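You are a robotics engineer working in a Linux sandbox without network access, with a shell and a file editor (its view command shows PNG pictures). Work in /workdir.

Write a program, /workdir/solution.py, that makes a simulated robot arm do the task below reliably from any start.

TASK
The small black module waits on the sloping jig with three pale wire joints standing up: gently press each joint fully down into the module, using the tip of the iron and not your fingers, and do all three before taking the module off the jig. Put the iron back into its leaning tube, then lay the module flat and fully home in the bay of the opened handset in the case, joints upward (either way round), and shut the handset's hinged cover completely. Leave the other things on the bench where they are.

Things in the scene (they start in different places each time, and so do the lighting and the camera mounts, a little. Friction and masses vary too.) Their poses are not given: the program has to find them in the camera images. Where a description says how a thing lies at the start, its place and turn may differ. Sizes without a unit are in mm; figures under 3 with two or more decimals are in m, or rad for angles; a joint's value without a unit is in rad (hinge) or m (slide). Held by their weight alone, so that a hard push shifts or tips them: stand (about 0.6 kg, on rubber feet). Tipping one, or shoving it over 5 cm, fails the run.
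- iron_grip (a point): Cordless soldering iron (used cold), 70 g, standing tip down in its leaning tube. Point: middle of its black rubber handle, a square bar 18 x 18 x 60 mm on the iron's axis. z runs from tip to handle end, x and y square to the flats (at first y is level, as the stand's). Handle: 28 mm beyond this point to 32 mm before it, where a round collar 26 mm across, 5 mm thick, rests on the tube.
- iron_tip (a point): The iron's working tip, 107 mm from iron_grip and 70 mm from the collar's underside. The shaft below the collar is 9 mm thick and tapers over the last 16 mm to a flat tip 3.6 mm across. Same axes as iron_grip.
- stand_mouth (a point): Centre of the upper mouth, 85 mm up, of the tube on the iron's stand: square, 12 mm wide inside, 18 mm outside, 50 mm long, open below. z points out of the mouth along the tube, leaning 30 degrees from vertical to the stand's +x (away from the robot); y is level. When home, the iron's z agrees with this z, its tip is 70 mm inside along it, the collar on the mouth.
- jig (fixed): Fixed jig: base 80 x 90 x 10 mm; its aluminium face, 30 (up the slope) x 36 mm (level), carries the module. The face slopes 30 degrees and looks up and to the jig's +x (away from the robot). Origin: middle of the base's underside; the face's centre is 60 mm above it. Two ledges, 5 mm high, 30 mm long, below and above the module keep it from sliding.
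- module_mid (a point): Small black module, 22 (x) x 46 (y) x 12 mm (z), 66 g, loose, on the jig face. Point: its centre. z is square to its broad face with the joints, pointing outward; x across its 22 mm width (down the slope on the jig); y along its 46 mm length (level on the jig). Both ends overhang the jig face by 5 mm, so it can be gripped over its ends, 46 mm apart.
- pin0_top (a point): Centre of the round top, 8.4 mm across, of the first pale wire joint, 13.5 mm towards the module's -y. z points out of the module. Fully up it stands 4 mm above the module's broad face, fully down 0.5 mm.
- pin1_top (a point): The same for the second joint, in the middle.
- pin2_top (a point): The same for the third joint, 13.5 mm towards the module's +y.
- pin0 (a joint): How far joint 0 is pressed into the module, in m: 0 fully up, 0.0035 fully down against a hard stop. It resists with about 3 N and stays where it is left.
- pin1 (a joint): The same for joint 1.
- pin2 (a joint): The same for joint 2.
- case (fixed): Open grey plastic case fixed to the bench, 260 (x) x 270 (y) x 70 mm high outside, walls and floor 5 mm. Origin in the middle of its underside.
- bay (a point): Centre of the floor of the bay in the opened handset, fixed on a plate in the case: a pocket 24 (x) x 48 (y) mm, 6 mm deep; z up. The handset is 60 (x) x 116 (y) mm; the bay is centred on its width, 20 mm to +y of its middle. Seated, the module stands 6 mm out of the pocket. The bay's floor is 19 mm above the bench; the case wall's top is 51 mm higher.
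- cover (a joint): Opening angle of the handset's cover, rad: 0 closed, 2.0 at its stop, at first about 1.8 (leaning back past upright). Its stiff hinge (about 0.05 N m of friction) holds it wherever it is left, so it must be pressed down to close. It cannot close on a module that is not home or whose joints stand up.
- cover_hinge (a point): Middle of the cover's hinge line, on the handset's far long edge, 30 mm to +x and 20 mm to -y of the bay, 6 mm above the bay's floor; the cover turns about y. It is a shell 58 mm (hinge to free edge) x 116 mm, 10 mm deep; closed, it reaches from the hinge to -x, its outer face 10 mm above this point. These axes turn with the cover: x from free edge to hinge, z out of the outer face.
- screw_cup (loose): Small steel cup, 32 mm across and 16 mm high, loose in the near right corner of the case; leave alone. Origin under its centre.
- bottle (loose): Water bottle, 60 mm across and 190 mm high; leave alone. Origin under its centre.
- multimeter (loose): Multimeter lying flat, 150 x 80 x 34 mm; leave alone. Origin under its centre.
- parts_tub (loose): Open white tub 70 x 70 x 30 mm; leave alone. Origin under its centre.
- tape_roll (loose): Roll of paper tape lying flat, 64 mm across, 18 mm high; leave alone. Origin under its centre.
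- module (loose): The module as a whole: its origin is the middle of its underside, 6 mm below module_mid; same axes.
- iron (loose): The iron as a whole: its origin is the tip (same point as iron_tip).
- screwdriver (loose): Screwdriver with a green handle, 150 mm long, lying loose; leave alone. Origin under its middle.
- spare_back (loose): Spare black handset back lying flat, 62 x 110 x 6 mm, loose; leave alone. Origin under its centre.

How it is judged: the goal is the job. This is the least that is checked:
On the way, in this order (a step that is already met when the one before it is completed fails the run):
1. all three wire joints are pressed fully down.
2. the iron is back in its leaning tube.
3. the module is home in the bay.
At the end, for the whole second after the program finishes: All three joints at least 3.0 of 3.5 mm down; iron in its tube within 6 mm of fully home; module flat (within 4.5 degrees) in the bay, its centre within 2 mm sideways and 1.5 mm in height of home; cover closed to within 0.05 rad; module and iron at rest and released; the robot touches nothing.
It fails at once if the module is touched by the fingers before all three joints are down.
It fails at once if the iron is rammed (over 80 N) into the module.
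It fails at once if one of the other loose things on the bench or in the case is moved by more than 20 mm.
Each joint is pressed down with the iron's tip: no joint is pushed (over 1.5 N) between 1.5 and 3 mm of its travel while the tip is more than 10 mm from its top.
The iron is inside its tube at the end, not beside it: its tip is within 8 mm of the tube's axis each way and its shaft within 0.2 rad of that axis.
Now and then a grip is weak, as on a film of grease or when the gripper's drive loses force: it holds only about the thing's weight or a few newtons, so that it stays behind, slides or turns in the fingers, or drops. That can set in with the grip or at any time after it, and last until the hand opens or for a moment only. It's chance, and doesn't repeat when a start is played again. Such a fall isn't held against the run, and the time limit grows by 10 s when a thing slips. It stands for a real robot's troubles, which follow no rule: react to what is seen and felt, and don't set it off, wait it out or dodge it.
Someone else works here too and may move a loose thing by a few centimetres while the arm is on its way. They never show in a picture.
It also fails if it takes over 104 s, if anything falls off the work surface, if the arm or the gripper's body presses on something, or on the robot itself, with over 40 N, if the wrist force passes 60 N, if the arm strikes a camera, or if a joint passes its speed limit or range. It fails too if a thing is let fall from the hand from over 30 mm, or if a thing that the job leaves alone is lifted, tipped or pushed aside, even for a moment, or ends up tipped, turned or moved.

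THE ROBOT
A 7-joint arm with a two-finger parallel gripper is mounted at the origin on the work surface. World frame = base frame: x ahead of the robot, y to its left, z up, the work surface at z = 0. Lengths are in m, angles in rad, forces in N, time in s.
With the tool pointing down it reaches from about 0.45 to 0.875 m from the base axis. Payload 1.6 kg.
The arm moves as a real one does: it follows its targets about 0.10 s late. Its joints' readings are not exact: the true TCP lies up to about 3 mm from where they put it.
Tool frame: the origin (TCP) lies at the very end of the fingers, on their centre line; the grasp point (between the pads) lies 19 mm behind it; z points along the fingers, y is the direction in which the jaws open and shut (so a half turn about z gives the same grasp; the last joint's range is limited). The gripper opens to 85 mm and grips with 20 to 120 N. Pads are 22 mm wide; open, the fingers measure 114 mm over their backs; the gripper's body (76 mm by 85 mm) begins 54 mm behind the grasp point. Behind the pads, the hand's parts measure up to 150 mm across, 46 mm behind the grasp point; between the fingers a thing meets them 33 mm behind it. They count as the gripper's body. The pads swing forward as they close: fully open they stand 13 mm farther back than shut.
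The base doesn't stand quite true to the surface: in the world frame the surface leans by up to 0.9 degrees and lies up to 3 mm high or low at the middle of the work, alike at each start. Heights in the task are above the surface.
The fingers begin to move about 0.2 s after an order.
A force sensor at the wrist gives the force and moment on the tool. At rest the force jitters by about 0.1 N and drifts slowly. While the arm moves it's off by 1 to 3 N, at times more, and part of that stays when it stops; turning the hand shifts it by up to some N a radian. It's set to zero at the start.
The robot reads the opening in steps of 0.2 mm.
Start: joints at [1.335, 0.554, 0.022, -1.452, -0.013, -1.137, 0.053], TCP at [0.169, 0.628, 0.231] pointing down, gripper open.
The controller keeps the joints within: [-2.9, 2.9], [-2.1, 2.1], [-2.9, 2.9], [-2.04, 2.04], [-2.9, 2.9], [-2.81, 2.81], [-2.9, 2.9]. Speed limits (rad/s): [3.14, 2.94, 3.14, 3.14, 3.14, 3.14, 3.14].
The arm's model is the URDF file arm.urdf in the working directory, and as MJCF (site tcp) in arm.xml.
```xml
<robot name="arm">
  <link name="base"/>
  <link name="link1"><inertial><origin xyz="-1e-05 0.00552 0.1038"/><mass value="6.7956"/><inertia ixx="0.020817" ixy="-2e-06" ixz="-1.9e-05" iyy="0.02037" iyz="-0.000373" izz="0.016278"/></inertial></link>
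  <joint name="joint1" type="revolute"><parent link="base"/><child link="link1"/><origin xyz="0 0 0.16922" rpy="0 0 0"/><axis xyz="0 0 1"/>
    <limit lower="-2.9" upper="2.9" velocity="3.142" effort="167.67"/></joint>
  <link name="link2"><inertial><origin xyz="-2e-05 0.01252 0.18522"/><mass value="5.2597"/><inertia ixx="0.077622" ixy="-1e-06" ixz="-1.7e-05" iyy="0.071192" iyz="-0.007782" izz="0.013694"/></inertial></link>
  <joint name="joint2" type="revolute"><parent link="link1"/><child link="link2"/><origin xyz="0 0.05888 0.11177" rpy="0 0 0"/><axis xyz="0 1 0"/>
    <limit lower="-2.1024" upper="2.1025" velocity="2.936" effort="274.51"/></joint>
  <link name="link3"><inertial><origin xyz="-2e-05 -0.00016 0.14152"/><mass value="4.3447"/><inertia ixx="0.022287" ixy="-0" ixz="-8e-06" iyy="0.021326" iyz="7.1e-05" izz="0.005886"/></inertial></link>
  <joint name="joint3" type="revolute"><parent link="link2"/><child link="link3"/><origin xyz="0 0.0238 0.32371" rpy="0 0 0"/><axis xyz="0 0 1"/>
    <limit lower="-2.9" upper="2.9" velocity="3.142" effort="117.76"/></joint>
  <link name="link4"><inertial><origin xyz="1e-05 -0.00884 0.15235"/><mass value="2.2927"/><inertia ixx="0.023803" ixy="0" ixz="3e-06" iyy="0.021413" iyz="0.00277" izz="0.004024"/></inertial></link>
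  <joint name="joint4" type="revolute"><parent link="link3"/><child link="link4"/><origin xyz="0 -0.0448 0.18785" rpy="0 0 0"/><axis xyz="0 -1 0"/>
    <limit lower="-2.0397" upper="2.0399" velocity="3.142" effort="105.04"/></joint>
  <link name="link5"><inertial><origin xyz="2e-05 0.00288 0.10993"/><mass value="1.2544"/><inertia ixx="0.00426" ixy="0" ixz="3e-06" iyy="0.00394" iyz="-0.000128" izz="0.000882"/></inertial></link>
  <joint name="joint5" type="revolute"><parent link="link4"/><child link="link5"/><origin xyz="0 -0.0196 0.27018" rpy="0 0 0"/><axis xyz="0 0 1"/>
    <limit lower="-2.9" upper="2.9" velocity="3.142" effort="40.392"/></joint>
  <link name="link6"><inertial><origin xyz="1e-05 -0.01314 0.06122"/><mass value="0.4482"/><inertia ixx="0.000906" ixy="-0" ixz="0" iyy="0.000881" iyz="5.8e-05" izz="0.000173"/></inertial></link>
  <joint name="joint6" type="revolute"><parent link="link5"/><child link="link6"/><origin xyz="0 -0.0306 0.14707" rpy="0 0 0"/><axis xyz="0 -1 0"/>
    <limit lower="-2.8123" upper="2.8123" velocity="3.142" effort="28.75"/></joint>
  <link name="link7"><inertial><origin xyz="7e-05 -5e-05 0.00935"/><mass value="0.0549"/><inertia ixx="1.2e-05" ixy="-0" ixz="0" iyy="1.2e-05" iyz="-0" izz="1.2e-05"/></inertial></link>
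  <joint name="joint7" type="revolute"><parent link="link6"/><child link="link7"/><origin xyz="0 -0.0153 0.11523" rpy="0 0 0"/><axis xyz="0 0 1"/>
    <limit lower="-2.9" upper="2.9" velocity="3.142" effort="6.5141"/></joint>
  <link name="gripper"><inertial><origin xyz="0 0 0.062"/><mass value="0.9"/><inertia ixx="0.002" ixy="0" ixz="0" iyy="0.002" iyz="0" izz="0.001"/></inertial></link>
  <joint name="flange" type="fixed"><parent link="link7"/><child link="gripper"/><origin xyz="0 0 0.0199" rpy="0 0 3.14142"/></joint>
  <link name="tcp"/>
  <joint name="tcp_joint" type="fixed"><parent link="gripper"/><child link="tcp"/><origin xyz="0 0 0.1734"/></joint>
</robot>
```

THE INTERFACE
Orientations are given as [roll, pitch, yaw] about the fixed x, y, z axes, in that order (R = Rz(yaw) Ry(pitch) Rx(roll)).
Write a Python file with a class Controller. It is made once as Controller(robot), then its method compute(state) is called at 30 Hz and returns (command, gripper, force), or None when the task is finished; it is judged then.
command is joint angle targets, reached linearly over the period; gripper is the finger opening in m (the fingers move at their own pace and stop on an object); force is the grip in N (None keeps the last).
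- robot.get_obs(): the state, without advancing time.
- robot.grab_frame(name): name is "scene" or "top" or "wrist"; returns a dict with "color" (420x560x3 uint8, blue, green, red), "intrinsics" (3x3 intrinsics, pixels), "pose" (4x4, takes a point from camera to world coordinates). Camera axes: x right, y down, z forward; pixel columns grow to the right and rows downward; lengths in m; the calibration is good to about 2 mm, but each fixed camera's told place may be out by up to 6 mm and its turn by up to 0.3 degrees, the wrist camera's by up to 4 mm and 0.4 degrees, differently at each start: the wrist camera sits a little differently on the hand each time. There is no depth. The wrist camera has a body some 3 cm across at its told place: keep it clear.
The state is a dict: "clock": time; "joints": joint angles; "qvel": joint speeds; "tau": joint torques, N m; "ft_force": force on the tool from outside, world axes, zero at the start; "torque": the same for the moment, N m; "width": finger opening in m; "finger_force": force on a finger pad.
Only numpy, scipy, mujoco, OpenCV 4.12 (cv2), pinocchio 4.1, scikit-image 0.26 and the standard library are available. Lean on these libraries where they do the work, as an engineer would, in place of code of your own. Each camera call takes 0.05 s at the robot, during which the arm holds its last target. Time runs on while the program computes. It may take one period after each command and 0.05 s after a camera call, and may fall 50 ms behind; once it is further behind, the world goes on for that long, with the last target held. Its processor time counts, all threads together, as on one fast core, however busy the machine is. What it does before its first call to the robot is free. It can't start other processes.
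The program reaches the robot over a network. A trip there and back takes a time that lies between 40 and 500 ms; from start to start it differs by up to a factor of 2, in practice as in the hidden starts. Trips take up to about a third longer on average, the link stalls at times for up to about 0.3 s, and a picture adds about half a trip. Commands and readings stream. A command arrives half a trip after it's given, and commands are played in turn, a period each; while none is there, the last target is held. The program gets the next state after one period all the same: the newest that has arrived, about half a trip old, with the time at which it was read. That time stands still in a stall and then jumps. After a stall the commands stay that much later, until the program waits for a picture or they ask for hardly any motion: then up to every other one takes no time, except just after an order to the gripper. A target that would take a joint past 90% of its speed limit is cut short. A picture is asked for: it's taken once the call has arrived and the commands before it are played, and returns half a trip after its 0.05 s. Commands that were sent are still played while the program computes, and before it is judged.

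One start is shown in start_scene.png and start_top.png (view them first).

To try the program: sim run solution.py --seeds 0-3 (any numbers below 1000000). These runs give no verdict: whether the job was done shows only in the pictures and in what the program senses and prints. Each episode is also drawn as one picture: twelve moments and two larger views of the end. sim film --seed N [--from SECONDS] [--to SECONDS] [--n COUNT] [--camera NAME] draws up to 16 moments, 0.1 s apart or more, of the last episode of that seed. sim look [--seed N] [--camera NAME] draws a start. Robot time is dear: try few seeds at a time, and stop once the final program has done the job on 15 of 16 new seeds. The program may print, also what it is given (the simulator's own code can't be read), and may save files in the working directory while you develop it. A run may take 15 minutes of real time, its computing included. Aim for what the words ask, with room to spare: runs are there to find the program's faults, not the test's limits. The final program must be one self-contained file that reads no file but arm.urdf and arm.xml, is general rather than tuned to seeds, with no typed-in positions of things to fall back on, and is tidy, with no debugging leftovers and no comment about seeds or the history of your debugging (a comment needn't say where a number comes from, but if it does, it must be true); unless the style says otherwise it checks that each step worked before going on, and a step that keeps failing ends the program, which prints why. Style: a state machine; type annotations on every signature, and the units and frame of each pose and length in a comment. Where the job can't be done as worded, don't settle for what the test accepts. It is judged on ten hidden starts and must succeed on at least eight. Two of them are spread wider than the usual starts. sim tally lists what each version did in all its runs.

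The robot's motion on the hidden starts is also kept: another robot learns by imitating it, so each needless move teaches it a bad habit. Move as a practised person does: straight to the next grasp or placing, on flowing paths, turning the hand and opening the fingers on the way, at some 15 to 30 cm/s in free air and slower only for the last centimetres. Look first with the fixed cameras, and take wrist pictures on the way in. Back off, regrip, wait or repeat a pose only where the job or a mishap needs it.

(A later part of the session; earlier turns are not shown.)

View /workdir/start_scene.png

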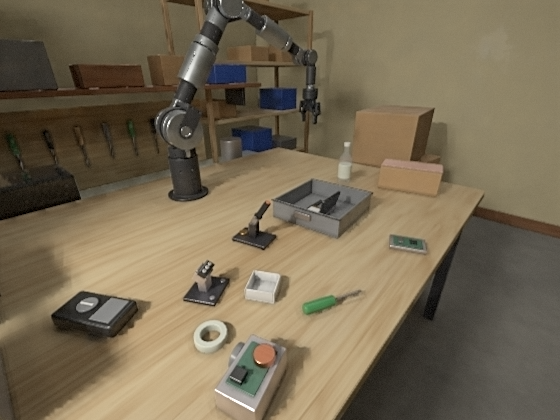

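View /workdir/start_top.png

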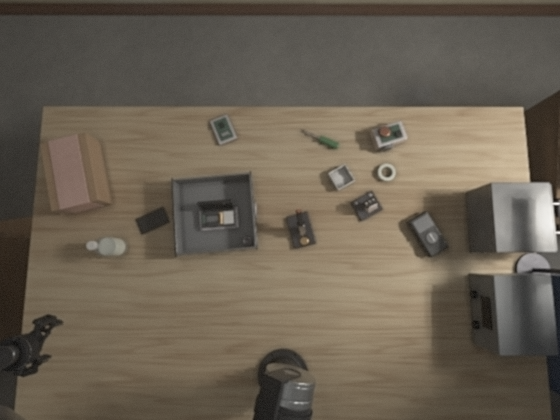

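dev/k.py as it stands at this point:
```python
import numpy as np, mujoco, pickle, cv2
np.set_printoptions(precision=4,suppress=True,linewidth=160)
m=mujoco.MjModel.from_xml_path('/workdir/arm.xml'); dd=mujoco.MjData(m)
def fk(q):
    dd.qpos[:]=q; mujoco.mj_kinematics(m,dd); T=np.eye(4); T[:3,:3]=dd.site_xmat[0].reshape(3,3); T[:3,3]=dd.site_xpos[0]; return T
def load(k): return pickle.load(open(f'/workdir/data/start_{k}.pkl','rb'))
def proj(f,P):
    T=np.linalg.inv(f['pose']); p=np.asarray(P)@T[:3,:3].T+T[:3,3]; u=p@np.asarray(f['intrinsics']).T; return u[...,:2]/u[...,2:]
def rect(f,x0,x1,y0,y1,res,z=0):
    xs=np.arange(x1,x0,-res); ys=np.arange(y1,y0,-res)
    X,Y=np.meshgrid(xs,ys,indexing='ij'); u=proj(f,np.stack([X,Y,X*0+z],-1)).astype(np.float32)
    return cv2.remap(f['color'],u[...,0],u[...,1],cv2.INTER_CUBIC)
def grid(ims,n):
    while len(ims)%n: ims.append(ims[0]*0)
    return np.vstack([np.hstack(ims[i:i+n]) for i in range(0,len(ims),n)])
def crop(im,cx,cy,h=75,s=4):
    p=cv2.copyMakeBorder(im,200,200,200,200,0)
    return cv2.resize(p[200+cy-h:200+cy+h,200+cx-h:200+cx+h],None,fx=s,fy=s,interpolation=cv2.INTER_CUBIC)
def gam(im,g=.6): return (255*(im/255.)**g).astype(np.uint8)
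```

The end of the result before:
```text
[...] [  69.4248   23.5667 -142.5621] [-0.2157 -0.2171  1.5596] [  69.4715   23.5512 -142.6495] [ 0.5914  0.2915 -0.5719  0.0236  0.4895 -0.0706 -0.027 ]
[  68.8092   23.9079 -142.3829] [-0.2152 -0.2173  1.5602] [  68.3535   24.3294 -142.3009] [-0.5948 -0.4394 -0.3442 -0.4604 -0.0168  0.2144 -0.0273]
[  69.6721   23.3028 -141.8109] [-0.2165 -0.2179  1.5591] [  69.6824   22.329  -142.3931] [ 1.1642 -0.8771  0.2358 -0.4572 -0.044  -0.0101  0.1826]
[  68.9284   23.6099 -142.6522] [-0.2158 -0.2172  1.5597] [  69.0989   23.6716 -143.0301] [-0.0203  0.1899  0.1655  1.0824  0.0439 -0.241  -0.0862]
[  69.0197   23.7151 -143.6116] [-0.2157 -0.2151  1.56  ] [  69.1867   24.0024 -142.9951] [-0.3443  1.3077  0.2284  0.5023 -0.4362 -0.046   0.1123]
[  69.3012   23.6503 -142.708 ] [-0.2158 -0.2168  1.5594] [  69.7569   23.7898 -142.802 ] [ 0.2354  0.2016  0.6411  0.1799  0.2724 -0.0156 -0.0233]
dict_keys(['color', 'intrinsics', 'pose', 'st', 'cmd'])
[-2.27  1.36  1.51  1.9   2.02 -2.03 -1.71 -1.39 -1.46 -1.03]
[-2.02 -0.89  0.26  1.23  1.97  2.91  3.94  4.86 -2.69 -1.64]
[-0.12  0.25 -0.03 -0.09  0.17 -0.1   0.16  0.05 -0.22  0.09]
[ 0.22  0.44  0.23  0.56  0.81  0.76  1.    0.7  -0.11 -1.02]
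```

```bash
cd /workdir/dev; cat > ba1.py <<'E'
# edge-based bundle adjustment of the dimensions
from k import *
import sys
from scipy.optimize import least_squares
from scipy.spatial.transform import Rotation as Ro
def T6(x):
    E=np.eye(4);E[:3,3]=x[:3];E[:3,:3]=Ro.from_rotvec(x[3:6]).as_matrix();return E
BR=np.array([1,1,1.])/3; NW=np.array([.5,-.5,-1]); WARM=np.array([-.5,.3,1]); GR=np.array([0,1.5,-.7])
def seg(a,b,c,n=10):
    a=np.array(a,float);b=np.array(b,float);t=np.linspace(.12,.88,n)[:,None];p=a+t*(b-a)
    return np.stack([p,p+(b-a)*.01,p*0+c],1)
def circ(ce,r,c,n=16):
    a=np.arange(n)*2*np.pi/n;p=np.array(ce)+r*np.c_[np.cos(a),np.sin(a),a*0]
    return np.stack([p,p+.1*np.c_[-np.sin(a),np.cos(a),a*0],p*0+c],1)
def rec(x0,x1,y0,y1,z,c):
    z=np.ones(4)*z;C=[(x0,y0),(x1,y0),(x1,y1),(x0,y1),(x0,y0)]
    return np.concatenate([seg((*C[i],z[i]),(*C[i+1],z[i]),c) for i in range(4)])
def mv(T,e):
    e=e.copy();e[:,:2]=e[:,:2]@T[:3,:3].T+T[:3,3];return e
def plate(hx,hy,z0,z1,eye):
    return rec(-hx,hx,-hy,hy,np.where([eye[1]<-hy,eye[0]>hx,eye[1]>hy,eye[0]<-hx],z0,z1),NW)
D0=dict(bx=28,by=31,bz=13,br=6.5,mx=0,my=0,pr=4.2,sx=60,sy=40,s0=3,dx=-41,dz=19,dr=14,cx=55,cy=2,cz=143,cr=7,gx=15,g0=27.5,g1=36.5,gz=6.4,ax=22,a0=-36,a1=-27,wx=22.5,w0=-75,w1=-38,wz=6.5,fz=-13,fy=42.6)
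def model(kind,d,eye):
    d=type('d',(),d)
    if kind=='jig':
        M=T6([0,0,60,0,.5236,0])
        L=[plate(40,45,0,10,eye)]+[circ((d.bx,s*d.by,d.bz),d.br,BR) for s in(1,-1)]+[mv(M,circ((d.mx,d.my+y,16),d.pr,BR)) for y in(-13.5,0,13.5)]
    if kind=='stand':
        L=[plate(d.sx,d.sy,d.s0,11,eye),circ((d.dx,0,d.dz),d.dr,WARM)[:16*(eye[0]<150)],mv(T6([d.cx,d.cy,d.cz,0,.5236,0]),circ((0,0,0),d.cr,WARM))]
    if kind=='bay':
        L=[rec(-d.gx,d.gx,d.g0,d.g1,d.gz,GR),rec(-d.ax,d.ax,d.a0,d.a1,d.gz,WARM),rec(-d.wx,d.wx,d.w0,d.w1,d.wz,BR),
           seg((12,-20,6*(eye[0]>12)),(12,24,6*(eye[0]>12)),BR),seg((-12,24,6*(eye[0]<-12)),(-12,-20,6*(eye[0]<-12)),BR)]
    if kind=='hand':
        y=d.fy;z=d.fz
        L=[seg((11,-y-6,z),(11,-y-1,z),BR,5),seg((8,-y,z),(-8,-y,z),BR),seg((-11,-y,z-3),(-11,-y,z-35),BR),seg((11,y+1,z),(11,y+6,z),BR,5),seg((-8,y,z),(8,y,z),BR),seg((-11,y,z-18),(-11,y,z-3),BR)]
    e=np.concatenate(L);e[:,:2]*=1e-3;return e
def meas(f,e,R):
    u=proj(f,e[:,0]);t=proj(f,e[:,1])-u;t/=np.linalg.norm(t,axis=1)[:,None];n=np.c_[-t[:,1],t[:,0]]
    s=np.arange(-R,R+.01,.125);P=(u[:,None]+s[None,:,None]*n[:,None])
    im=f['color'].astype(np.float32)
    def sm(P): P=P.astype(np.float32);return (cv2.remap(im,P[...,0],P[...,1],cv2.INTER_CUBIC)*e[:,None,2]).sum(2)
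    g=sm(P-.7*n[:,None])-sm(P+.7*n[:,None]);k=(g*np.exp(-.5*(s/R)**2)).argmax(1)
    return u+s[k,None]*n,n,(g.max(1)>10)*1.
def run(V,poses,D0,intr=0,fixed=()):
    keys=list(D0);pk=list(poses);runs=sorted({v[3] for v in V})
    def un(x):
        d={k:D0[k]+v for k,v in zip(keys,x)};x=x[len(keys):]
        P={k:poses[k]@T6(x[6*i:6*i+6]*1e-3) for i,k in enumerate(pk)};x=x[6*len(pk):]
        E={k:T6(x[6*i:6*i+6]*1e-3) for i,k in enumerate(runs)};x=x[6*len(runs):]
        out=[]
        for i,(f,kind,key,rn) in enumerate(V):
            g=dict(f);K=np.array(f['intrinsics']);K[0,0]+=x[0];K[1,1]+=x[0];K[:2,2]+=x[1:3];g['intrinsics']=K
            g['pose']=f['pose']@E[rn]
            if kind!='hand': g['pose']=g['pose']@T6(x[3+6*i:9+6*i]*1e-3)
            T=P[key] if kind!='hand' else f['pose']@np.linalg.inv(MOUNT)
            eye=(np.linalg.inv(poses[key])@f['pose'])[:3,3]*1e3 if kind!='hand' else None
            out.append((g,mv(T,model(kind,d,eye))))
        return out,d,P,E,x[:3]
    sig=np.r_[[.01 if k in fixed else 3 for k in keys],[20,20,3,10,10,200]*len(pk),[2,2,2,4,4,4]*len(runs),[intr+.001]*3,[.5,.5,.5,1,1,1]*len(V)]
    x=np.zeros(len(sig))
    for R in (7,4,2,1.5):
        M=[meas(g,e,R) for g,e in un(x)[0]]
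        def res(x):
            r=np.concatenate([((proj(g,e[:,0])-u)*n).sum(1)*w for (g,e),(u,n,w) in zip(un(x)[0],M)])/(R/4)
            return np.r_[np.sign(r)*np.sqrt(np.log1p(r*r)),x/sig]
        x=least_squares(res,x,max_nfev=12).x
    out,d,P,E,k=un(x);print({a:round(float(b),2) for a,b in d.items()},'K',k)
    for a,T in {**P,**E}.items():print(a,T[:3,3]*1e3,Ro.from_matrix(T[:3,:3]).as_rotvec())
    ims=[]
    for (g,e),(u,n,w) in zip(out,M):
        p=proj(g,e[:,0]);print(np.median(np.abs(((p-u)*n).sum(1))).round(2),end=' ');c=((p.min(0)+p.max(0))/2).astype(int);h=75 if np.ptp(p,axis=0).max()<150 else 150;s=300//h;im=gam(crop(g['color'],*c,h,s),.75)
        for a in (p-c+h+.5)*s-.5: cv2.circle(im,tuple(np.round(a).astype(int)),1,(0,0,255),-1)
        ims.append(im)
    cv2.imwrite('../pics/a.png',grid(ims[:12],4))
MOUNT=np.mean([np.linalg.inv(fk(load(i)['st']['joints']))@load(i)['wrist']['pose'] for i in range(16)],0)
if __name__=='__main__':
    o=pickle.load(open('../data/p1.pkl','rb'))
    V=[(o[i],k,k,0) for k,I in dict(hand=[5],bay=[0,2,3],jig=[4,5,6,7],stand=[9,10,11,12]).items() for i in I]+[(o[3],'jig','jig',0),(o[6],'hand',0,0)]
    for intr in (0,5): run(V,dict(bay=T6([.531,.206,.019,0,0,-.131]),jig=T6([.402,-.140,0,0,0,.27]),stand=T6([.419,-.391,0,0,0,-.14])),D0,intr)
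E
time python ba1.py
```

View /workdir/pics/a.png

```text
{'bx': 28.64, 'by': 30.26, 'bz': 12.11, 'br': 6.35, 'mx': 2.53, 'my': -1.65, 'pr': 4.36, 'sx': 59.14, 'sy': 39.58, 's0': 0.16, 'dx': -38.7, 'dz': 21.16, 'dr': 14.06, 'cx': 55.7, 'cy': -1.27, 'cz': 139.66, 'cr': 6.74, 'gx': 15.14, 'g0': 26.45, 'g1': 35.72, 'gz': 6.52, 'ax': 21.97, 'a0': -35.19, 'a1': -26.93, 'wx': 22.45, 'w0': -74.47, 'w1': -37.56, 'wz': 6.35, 'fz': -17.35, 'fy': 41.57} K [-0.  0.  0.]
bay [533.0481 205.7204  19.3304] [-0.0071  0.0143 -0.0994]
jig [ 400.7951 -142.6024    3.5593] [ 0.0027 -0.0282  0.2948]
stand [ 419.8054 -391.2574    7.9009] [-0.0105 -0.0054 -0.1206]
0 [-0.9597  0.7466  0.3591] [0.0053 0.0004 0.0053]
0.12 0.12 0.11 0.11 0.12 0.2 0.2 0.66 0.11 0.1 0.12 0.2 0.13 0.12 {'bx': 28.67, 'by': 30.28, 'bz': 12.08, 'br': 6.35, 'mx': 2.53, 'my': -1.73, 'pr': 4.35, 'sx': 59.24, 'sy': 39.67, 's0': 0.55, 'dx': -38.77, 'dz': 21.27, 'dr': 14.04, 'cx': 55.19, 'cy': -1.21, 'cz': 140.2, 'cr': 6.74, 'gx': 15.1, 'g0': 26.38, 'g1': 35.63, 'gz': 6.57, 'ax': 21.95, 'a0': -35.15, 'a1': -26.91, 'wx': 22.43, 'w0': -74.41, 'w1': -37.52, 'wz': 6.4, 'fz': -17.29, 'fy': 41.46} K [-2.3199  2.0919  0.73  ]
bay [533.1318 206.0088  19.8485] [-0.0077  0.0154 -0.1002]
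jig [ 400.9101 -142.394     4.2208] [ 0.0024 -0.0275  0.2942]
stand [ 419.831  -390.7237    7.8016] [-0.008  -0.0021 -0.1227]
0 [-0.6595  0.819   1.7083] [0.0027 0.0048 0.0062]
0.12 0.11 0.12 0.11 0.13 0.16 0.2 0.74 0.09 0.12 0.17 0.22 0.12 0.13 

real	1m5.492s
user	1m38.788s
sys	0m0.244s
```

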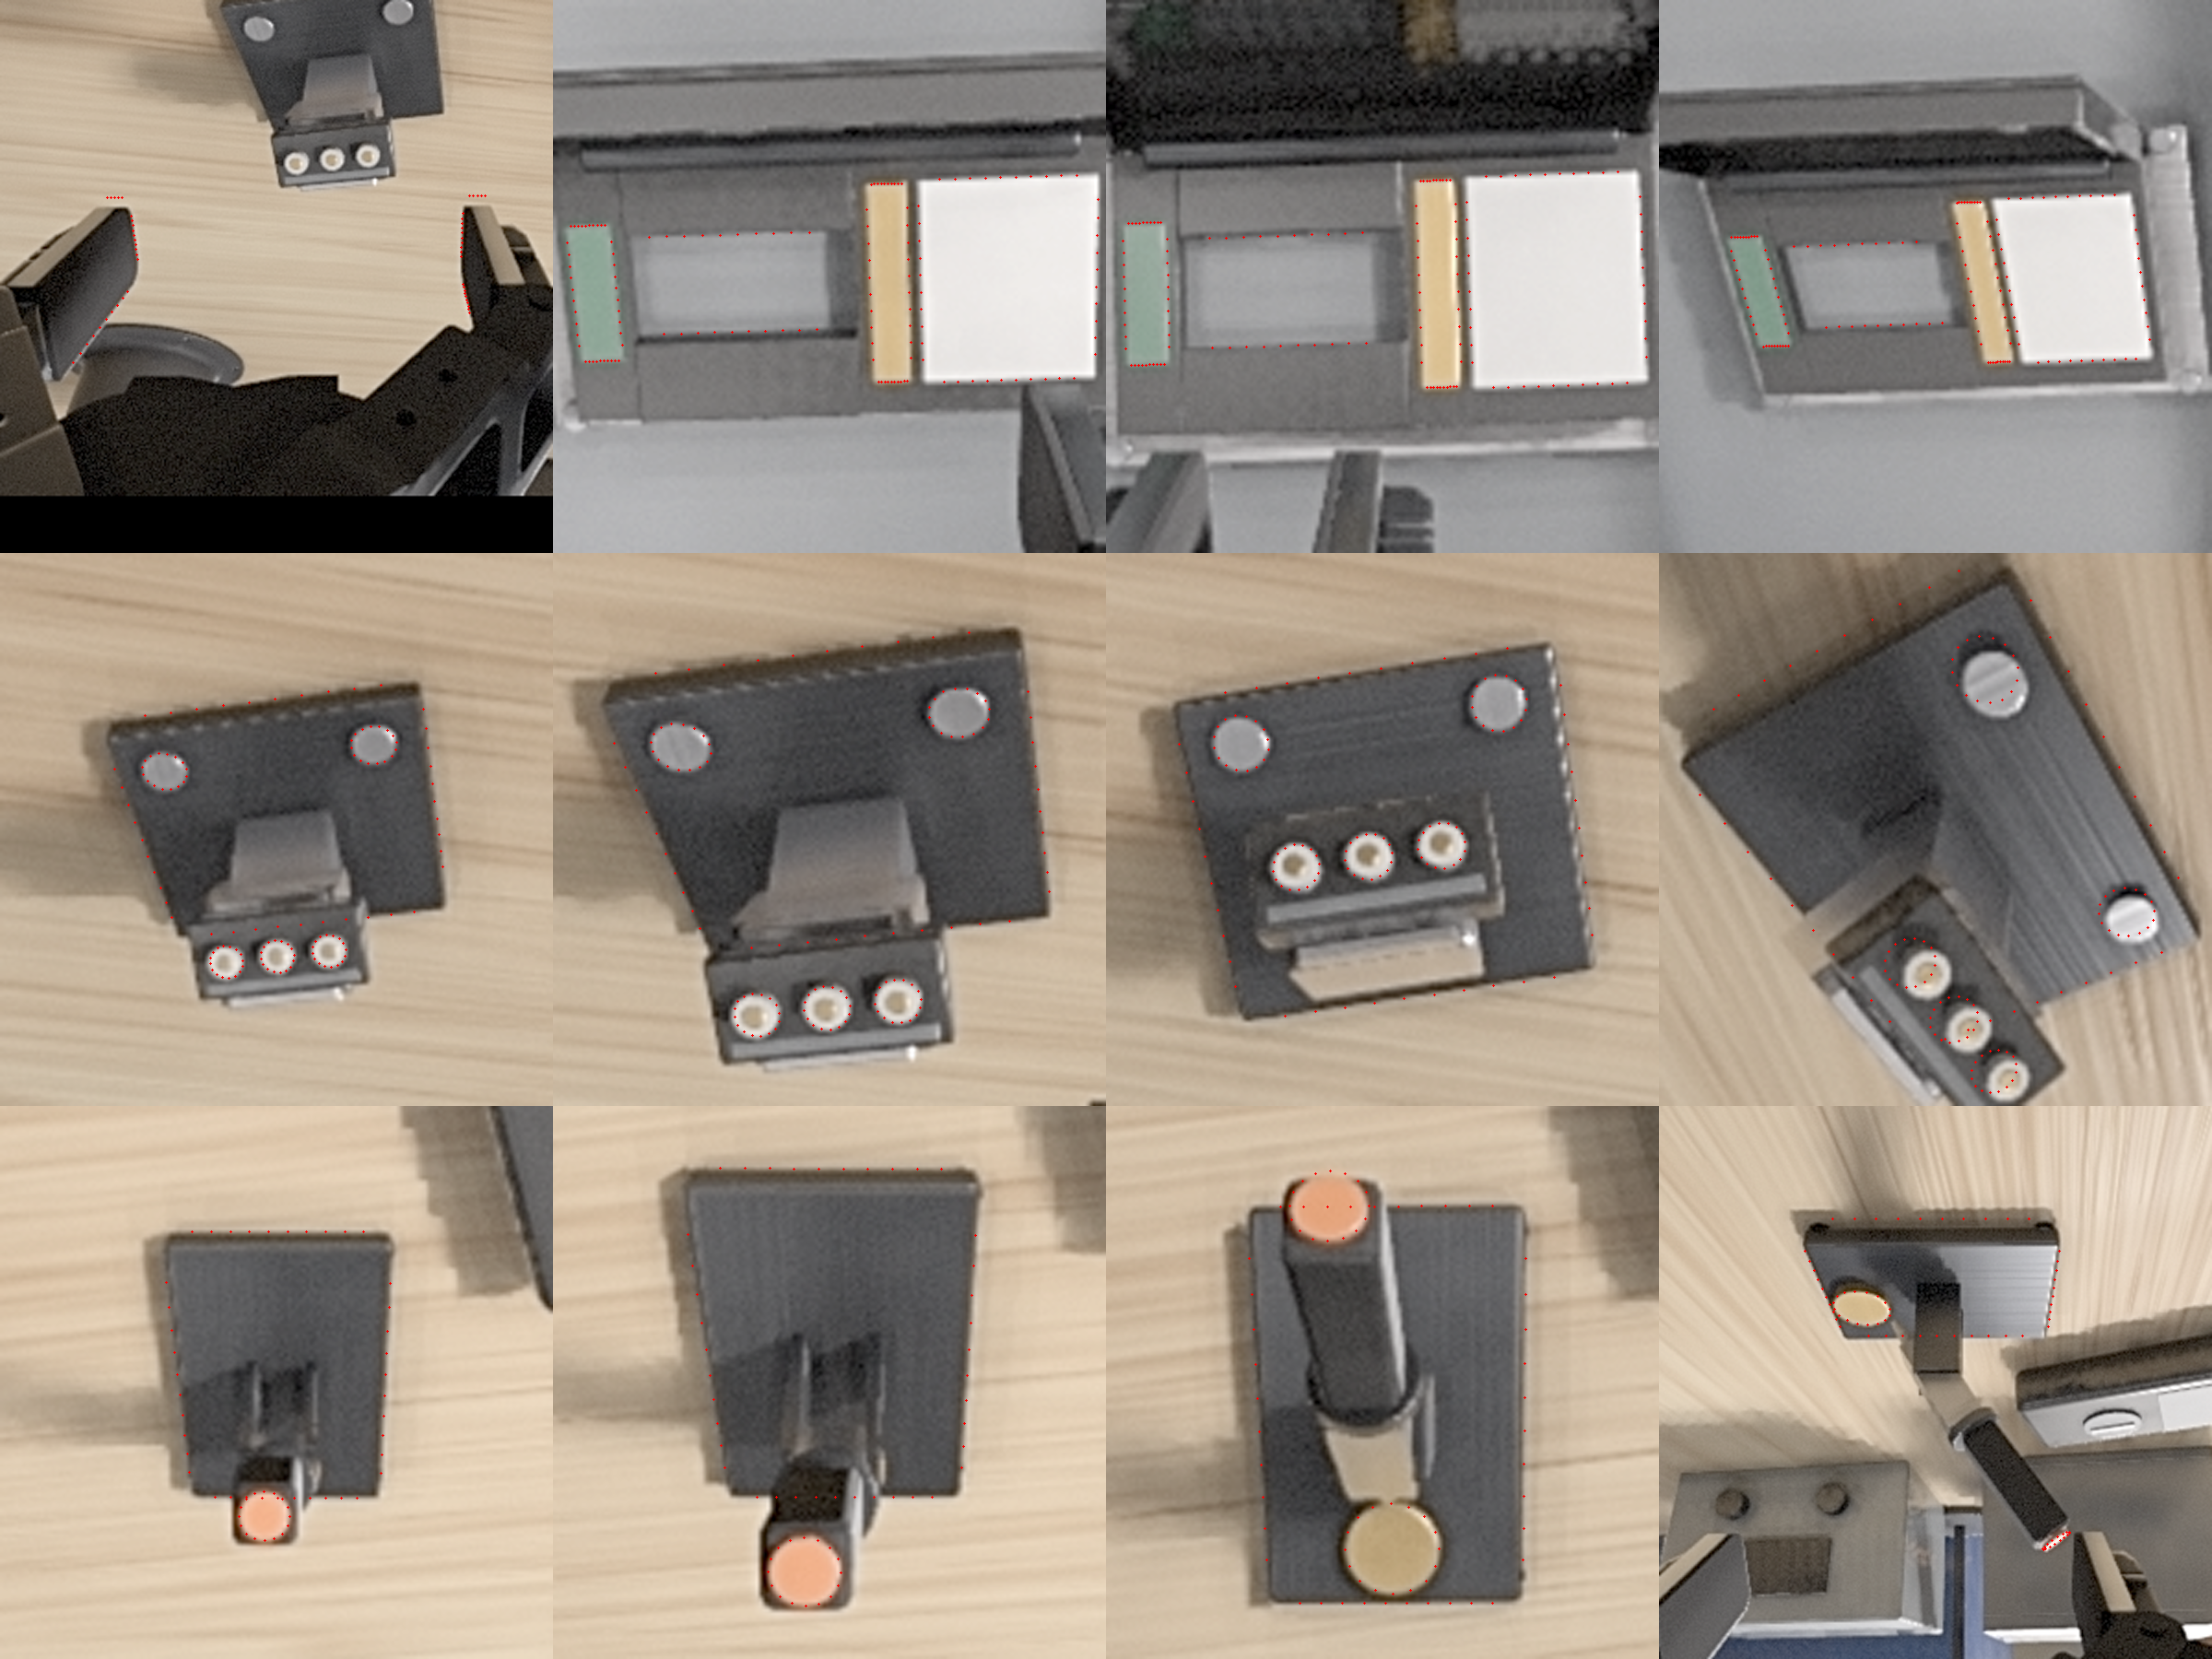

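```bash
cd /workdir/dev; export OMP_NUM_THREADS=1 OPENBLAS_NUM_THREADS=1; cat > hand.py <<'E'
from ba1 import *
def handfit(f):
    T=f['pose']@np.linalg.inv(MOUNT); e=mv(T,model('hand',D0,None))
    u=proj(f,e[:,0]);t=proj(f,e[:,1])-u;t/=np.linalg.norm(t,axis=1)[:,None];n=np.c_[-t[:,1],t[:,0]]
    g=f['color'].astype(np.float32).mean(2); S=np.mgrid[-14:15,-14:15].reshape(2,-1).T
    sm=lambda P:cv2.remap(g,P[...,0].astype('f'),P[...,1].astype('f'),1)
    P=u+S[:,None]; s=S[np.clip(sm(P-2*n)-sm(P+2*n),-40,40).sum(1).argmax()]
    x=np.r_[-s*.14/296*1e3,0,0,0,0]
    G=lambda x:dict(f,pose=f['pose']@T6(x*1e-3))
    for R in (6,3,1.5):
        u,n,w=meas(G(x),e,R)
        def res(x):
            r=((proj(G(x),e[:,0])-u)*n).sum(1)*w/(R/4); return np.r_[np.sign(r)*np.sqrt(np.log1p(r*r)),x/[3,3,3,2,2,4]]
        r=least_squares(res,x);x=r.x
    return x,r.fun[:-6]
if __name__=='__main__':
  X=[];F=[]
  for i in range(16):
    x,fn=handfit(load(i)['wrist']);print(i,x,np.linalg.norm(x[:3]).round(2),fn.std().round(2));X.append(x);F.append(fn)
  print(np.mean(X,0),np.mean(F,0).round(1))
  o=pickle.load(open('../data/p1.pkl','rb'))
  for i in (0,4,5,6,9,11): x=handfit(o[i])[0];print(x)
  import ba1
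  E=T6(x*1e-3);ba1.MOUNT=MOUNT@E
  for f in o:f['pose']=f['pose']@E
  V=[(o[i],k,k,0) for k,I in dict(hand=[5],bay=[0,2,3],jig=[4,5,6,7],stand=[9,10,11,12]).items() for i in I]+[(o[3],'jig','jig',0),(o[6],'hand',0,0)]
  run(V,dict(bay=T6([.529,.207,.019,0,0,-.105]),jig=T6([.398,-.141,0.004,0,0,.29]),stand=T6([.417,-.391,0.006,0,0,-.125])),D0,2)
E
python hand.py
```

View /workdir/pics/a.png

```text
0 [-0.641  -2.1444  2.082   0.0092  0.4599  2.8531] 3.06 0.4
1 [ 3.2422 -1.6667  1.381   0.0176  0.5482  0.4915] 3.9 0.4
2 [-0.0054 -2.363  -0.2044  0.2262 -0.56   -3.6412] 2.37 0.27
3 [ 0.2883 -2.0129  2.6476  0.3248  0.8208  1.6794] 3.34 0.62
4 [ 0.5013  1.5525 -1.4854 -0.1205  0.2203 -0.3155] 2.21 0.59
5 [-0.597   1.4179  0.0588  0.2302  0.4117 -2.6198] 1.54 0.77
6 [-0.6308 -0.7623  4.0807 -0.0383  0.3426  0.9777] 4.2 0.25
7 [ 1.6796 -0.3117  2.0404  0.3437 -0.1259 -0.7971] 2.66 0.53
8 [ 1.6142 -2.7569  1.2756  0.3673  0.8251 -2.4041] 3.44 0.54
9 [-0.9846 -0.1471  1.9224 -0.1163  0.0728 -0.0382] 2.16 0.25
10 [ 2.9769 -1.7027 -1.0485 -0.0389  0.5471 -0.3703] 3.59 0.59
11 [-0.5053 -2.2989 -1.1537  0.306  -0.7215 -2.7458] 2.62 0.3
12 [ 0.8224  0.694   4.1354 -0.2005  0.5729 -0.1217] 4.27 0.28
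13 [-1.6439 -2.1696  2.3111  0.4468  0.7146  0.2619] 3.57 0.68
14 [-0.3145 -1.596   1.3484 -0.0094  0.2781  0.6941] 2.11 0.29
15 [ 4.0486 -1.8237  3.304   0.4045  0.546  -1.2506] 5.53 0.77
[ 0.6157 -1.1307  1.4185  0.1345  0.3095 -0.4592] [ 0.1 -0.1 -0.1  0.   0.   0.1 -0.1  0.   0.1 -0.   0.1  0.   0.1  0.  -0.3 -0.4 -0.4 -0.3 -0.3 -0.3 -0.1  0.1 -0.   0.1  0.1 -0.7 -0.4 -0.5 -0.2 -0.3  0.
  0.2  0.3  0.2  0.2  0.2  0.3  0.3  0.2  0.2 -0.2 -0.3 -0.4 -0.4 -0.3 -0.5 -0.3 -0.4 -0.5 -0.3]
[-0.7172 -2.9319  1.4222  0.2347  0.7651 -1.4026]
[-0.6253 -2.3287  1.3119 -0.2061  0.831   1.84  ]
[-0.5024 -2.2323  1.316   0.1855  0.3524  2.9559]
[-0.6239 -2.6012  1.2785  0.073   0.655   1.454 ]
[-0.5571 -2.2955  1.3743 -0.0934  0.6419  2.285 ]
[-0.6275 -2.5563  1.3094 -0.0186  0.6612  1.8165]
{'bx': 29.3, 'by': 30.18, 'bz': 13.01, 'br': 6.3, 'mx': -1.51, 'my': 1.89, 'pr': 4.78, 'sx': 59.34, 'sy': 39.55, 's0': 3.0, 'dx': -39.81, 'dz': 18.87, 'dr': 14.26, 'cx': 53.98, 'cy': 0.14, 'cz': 140.75, 'cr': 6.66, 'gx': 15.13, 'g0': 26.44, 'g1': 35.71, 'gz': 6.5, 'ax': 21.98, 'a0': -35.2, 'a1': -26.95, 'wx': 22.46, 'w0': -74.46, 'w1': -37.58, 'wz': 6.33, 'fz': -15.01, 'fy': 42.72} K [ 1.2288 -0.2702 -0.0286]
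bay [534.4718 204.4856  20.1457] [-0.0101  0.0153 -0.0993]
jig [ 402.1997 -143.8227    2.8966] [ 0.0049 -0.0311  0.2955]
stand [ 421.2836 -393.044     7.1755] [-0.0036  0.0069 -0.1217]
0 [-0.1463  1.1679 -3.2215] [0.0025 0.002  0.004 ]
0.16 0.12 0.12 0.11 0.27 0.26 0.38 0.3 0.12 0.11 0.11 0.13 0.32 0.1
```

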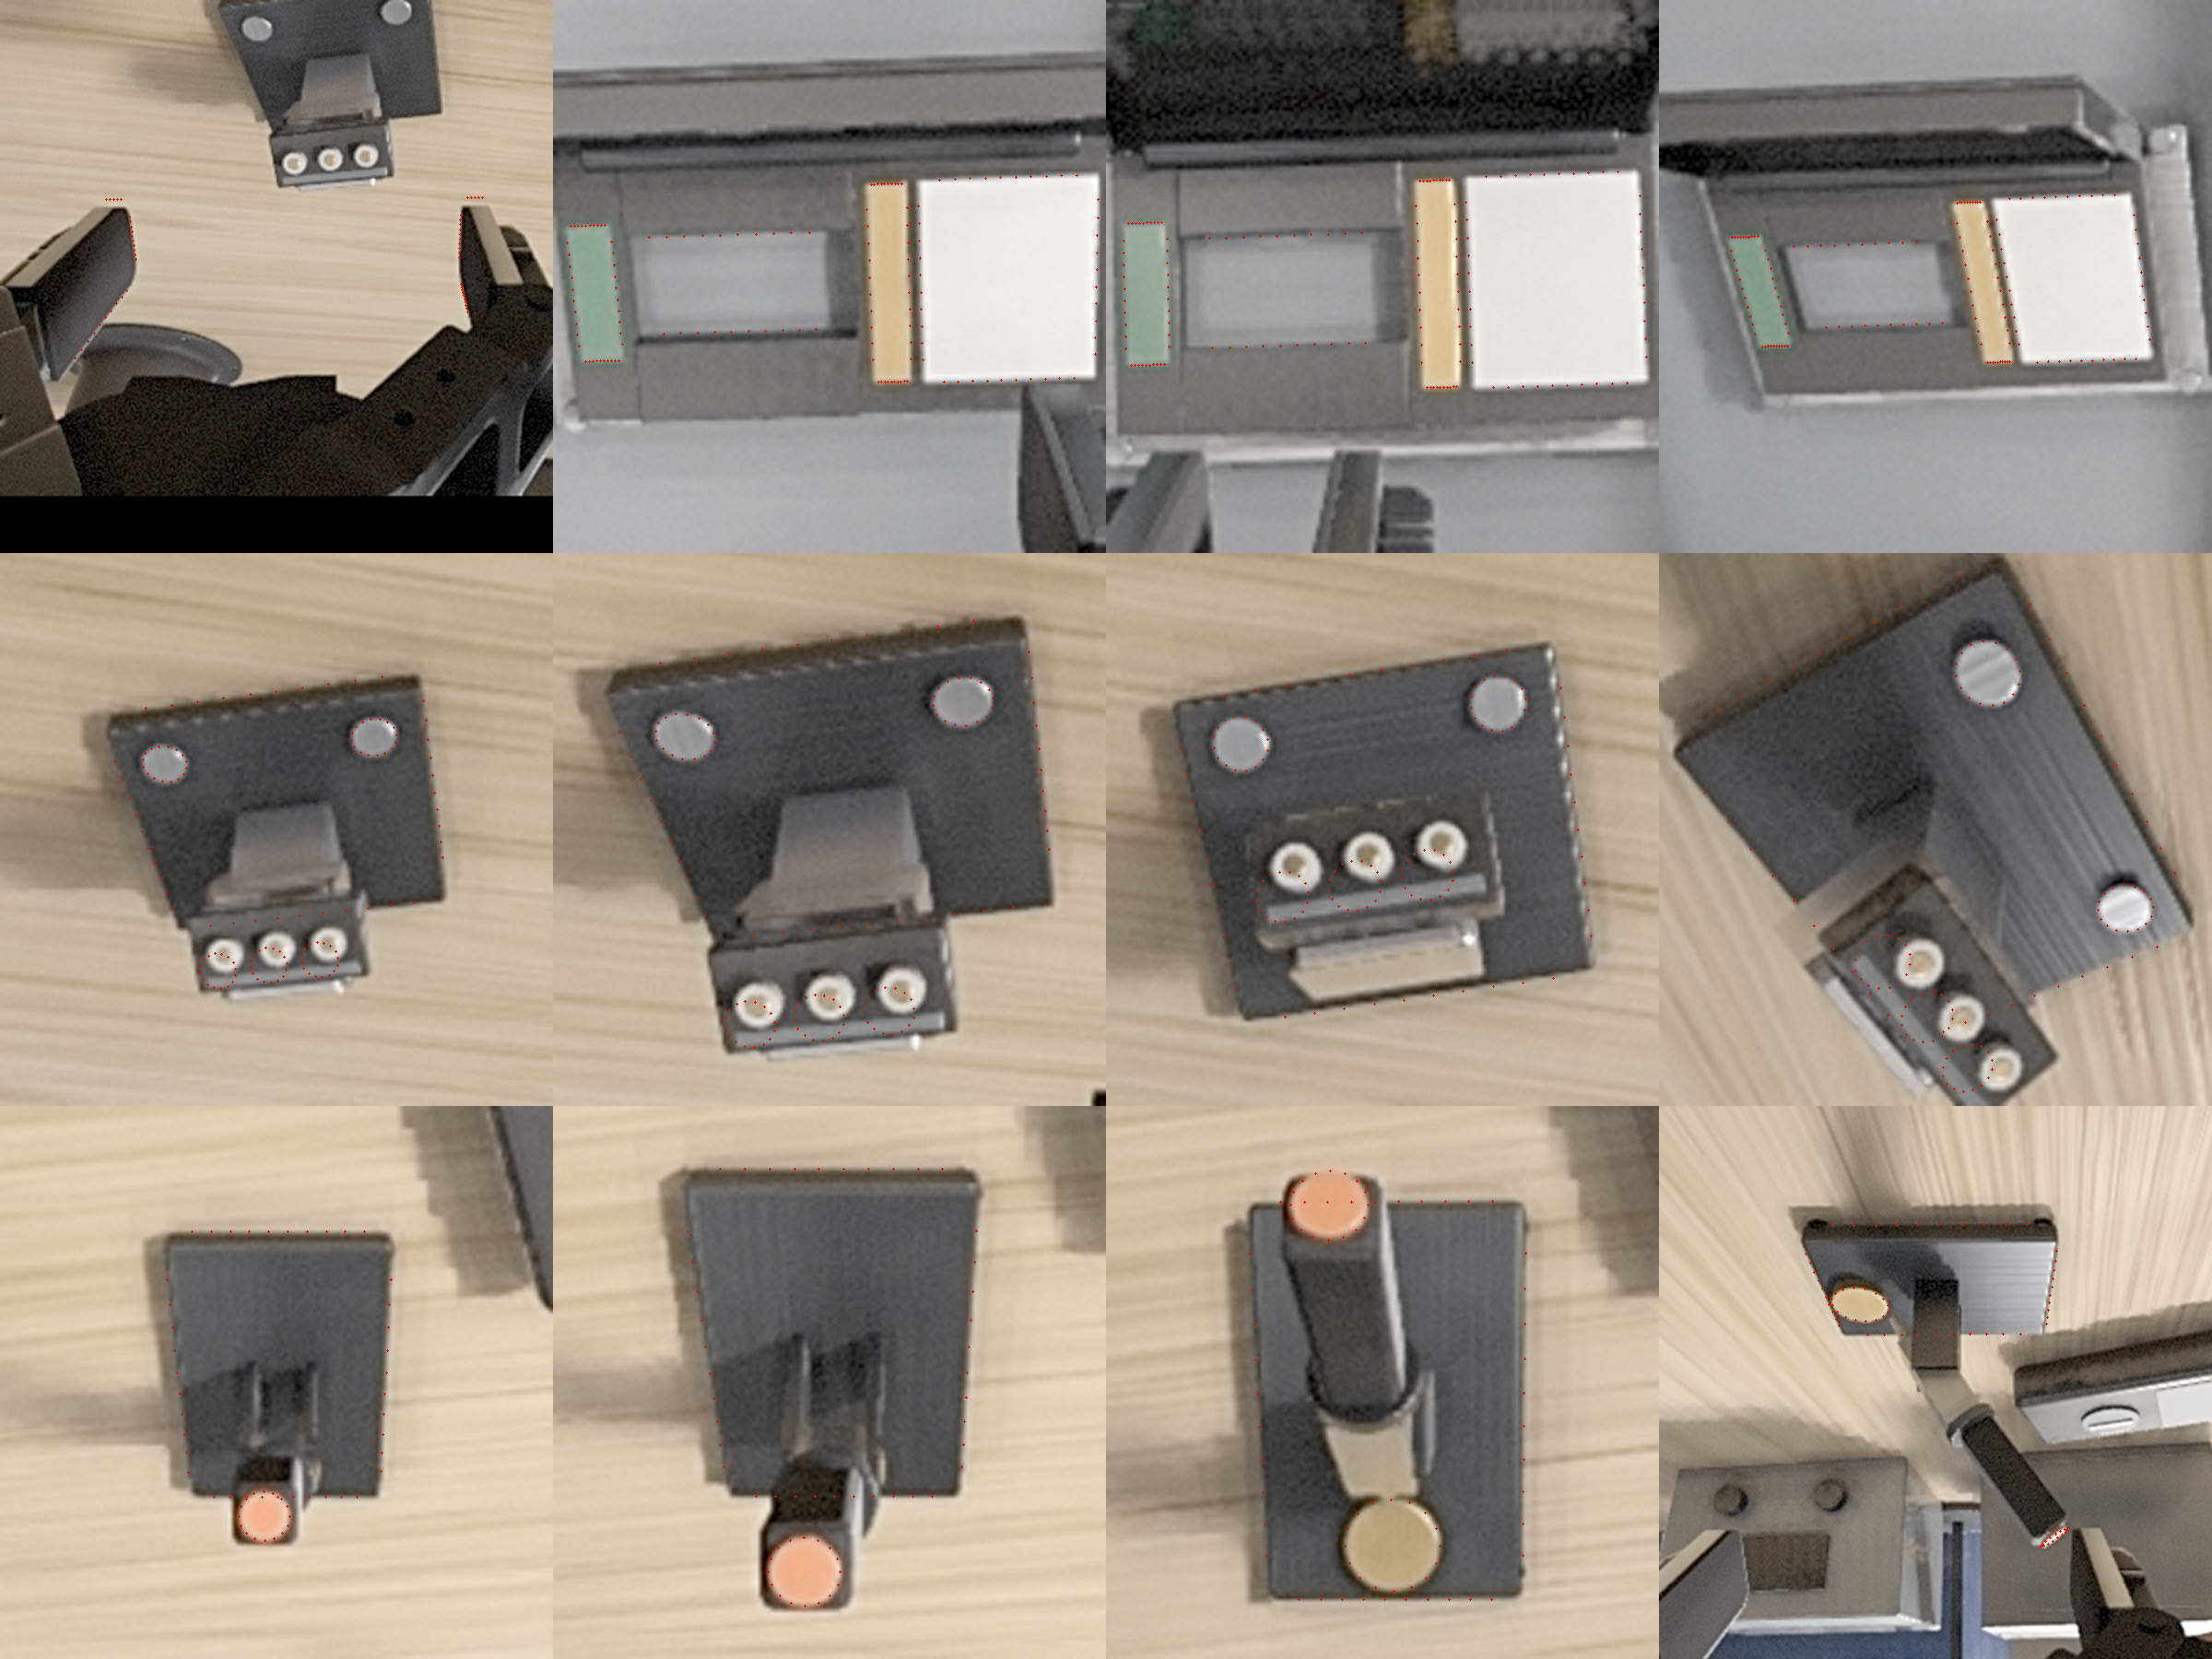

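```bash
cd /workdir/dev; export OMP_NUM_THREADS=1 OPENBLAS_NUM_THREADS=1; cat > t.py <<'E'
from hand import *
ims=[]
for i in (0,2,4,6,9,12):
    f=load(i)['wrist'];x=handfit(f)[0];g=dict(f,pose=MOUNT@T6(x*1e-3))
    X,Z=np.meshgrid(np.arange(20,-20,-.1),np.arange(-62,-2,.1),indexing='ij')
    u=proj(g,np.stack([X,X*0-42.6,Z],-1)*1e-3).astype('f');im=gam(cv2.remap(f['color'],u[...,0],u[...,1],2))
    for a in (-11,0,11): im[200-10*a,::4]=(0,0,255)
    for a in (-13,-50.5): im[::4,int(620+10*a)]=(0,0,255)
    ims.append(im)
o=pickle.load(open('../data/p1.pkl','rb'))
for i,c in ((1,(220,300)),(2,(230,300)),(3,(228,290))): ims.append(gam(crop(o[i]['color'],*c,75,4))[100:500])
cv2.imwrite('../pics/a.png',grid(ims,3))
E
python t.py
```

View /workdir/pics/a.png

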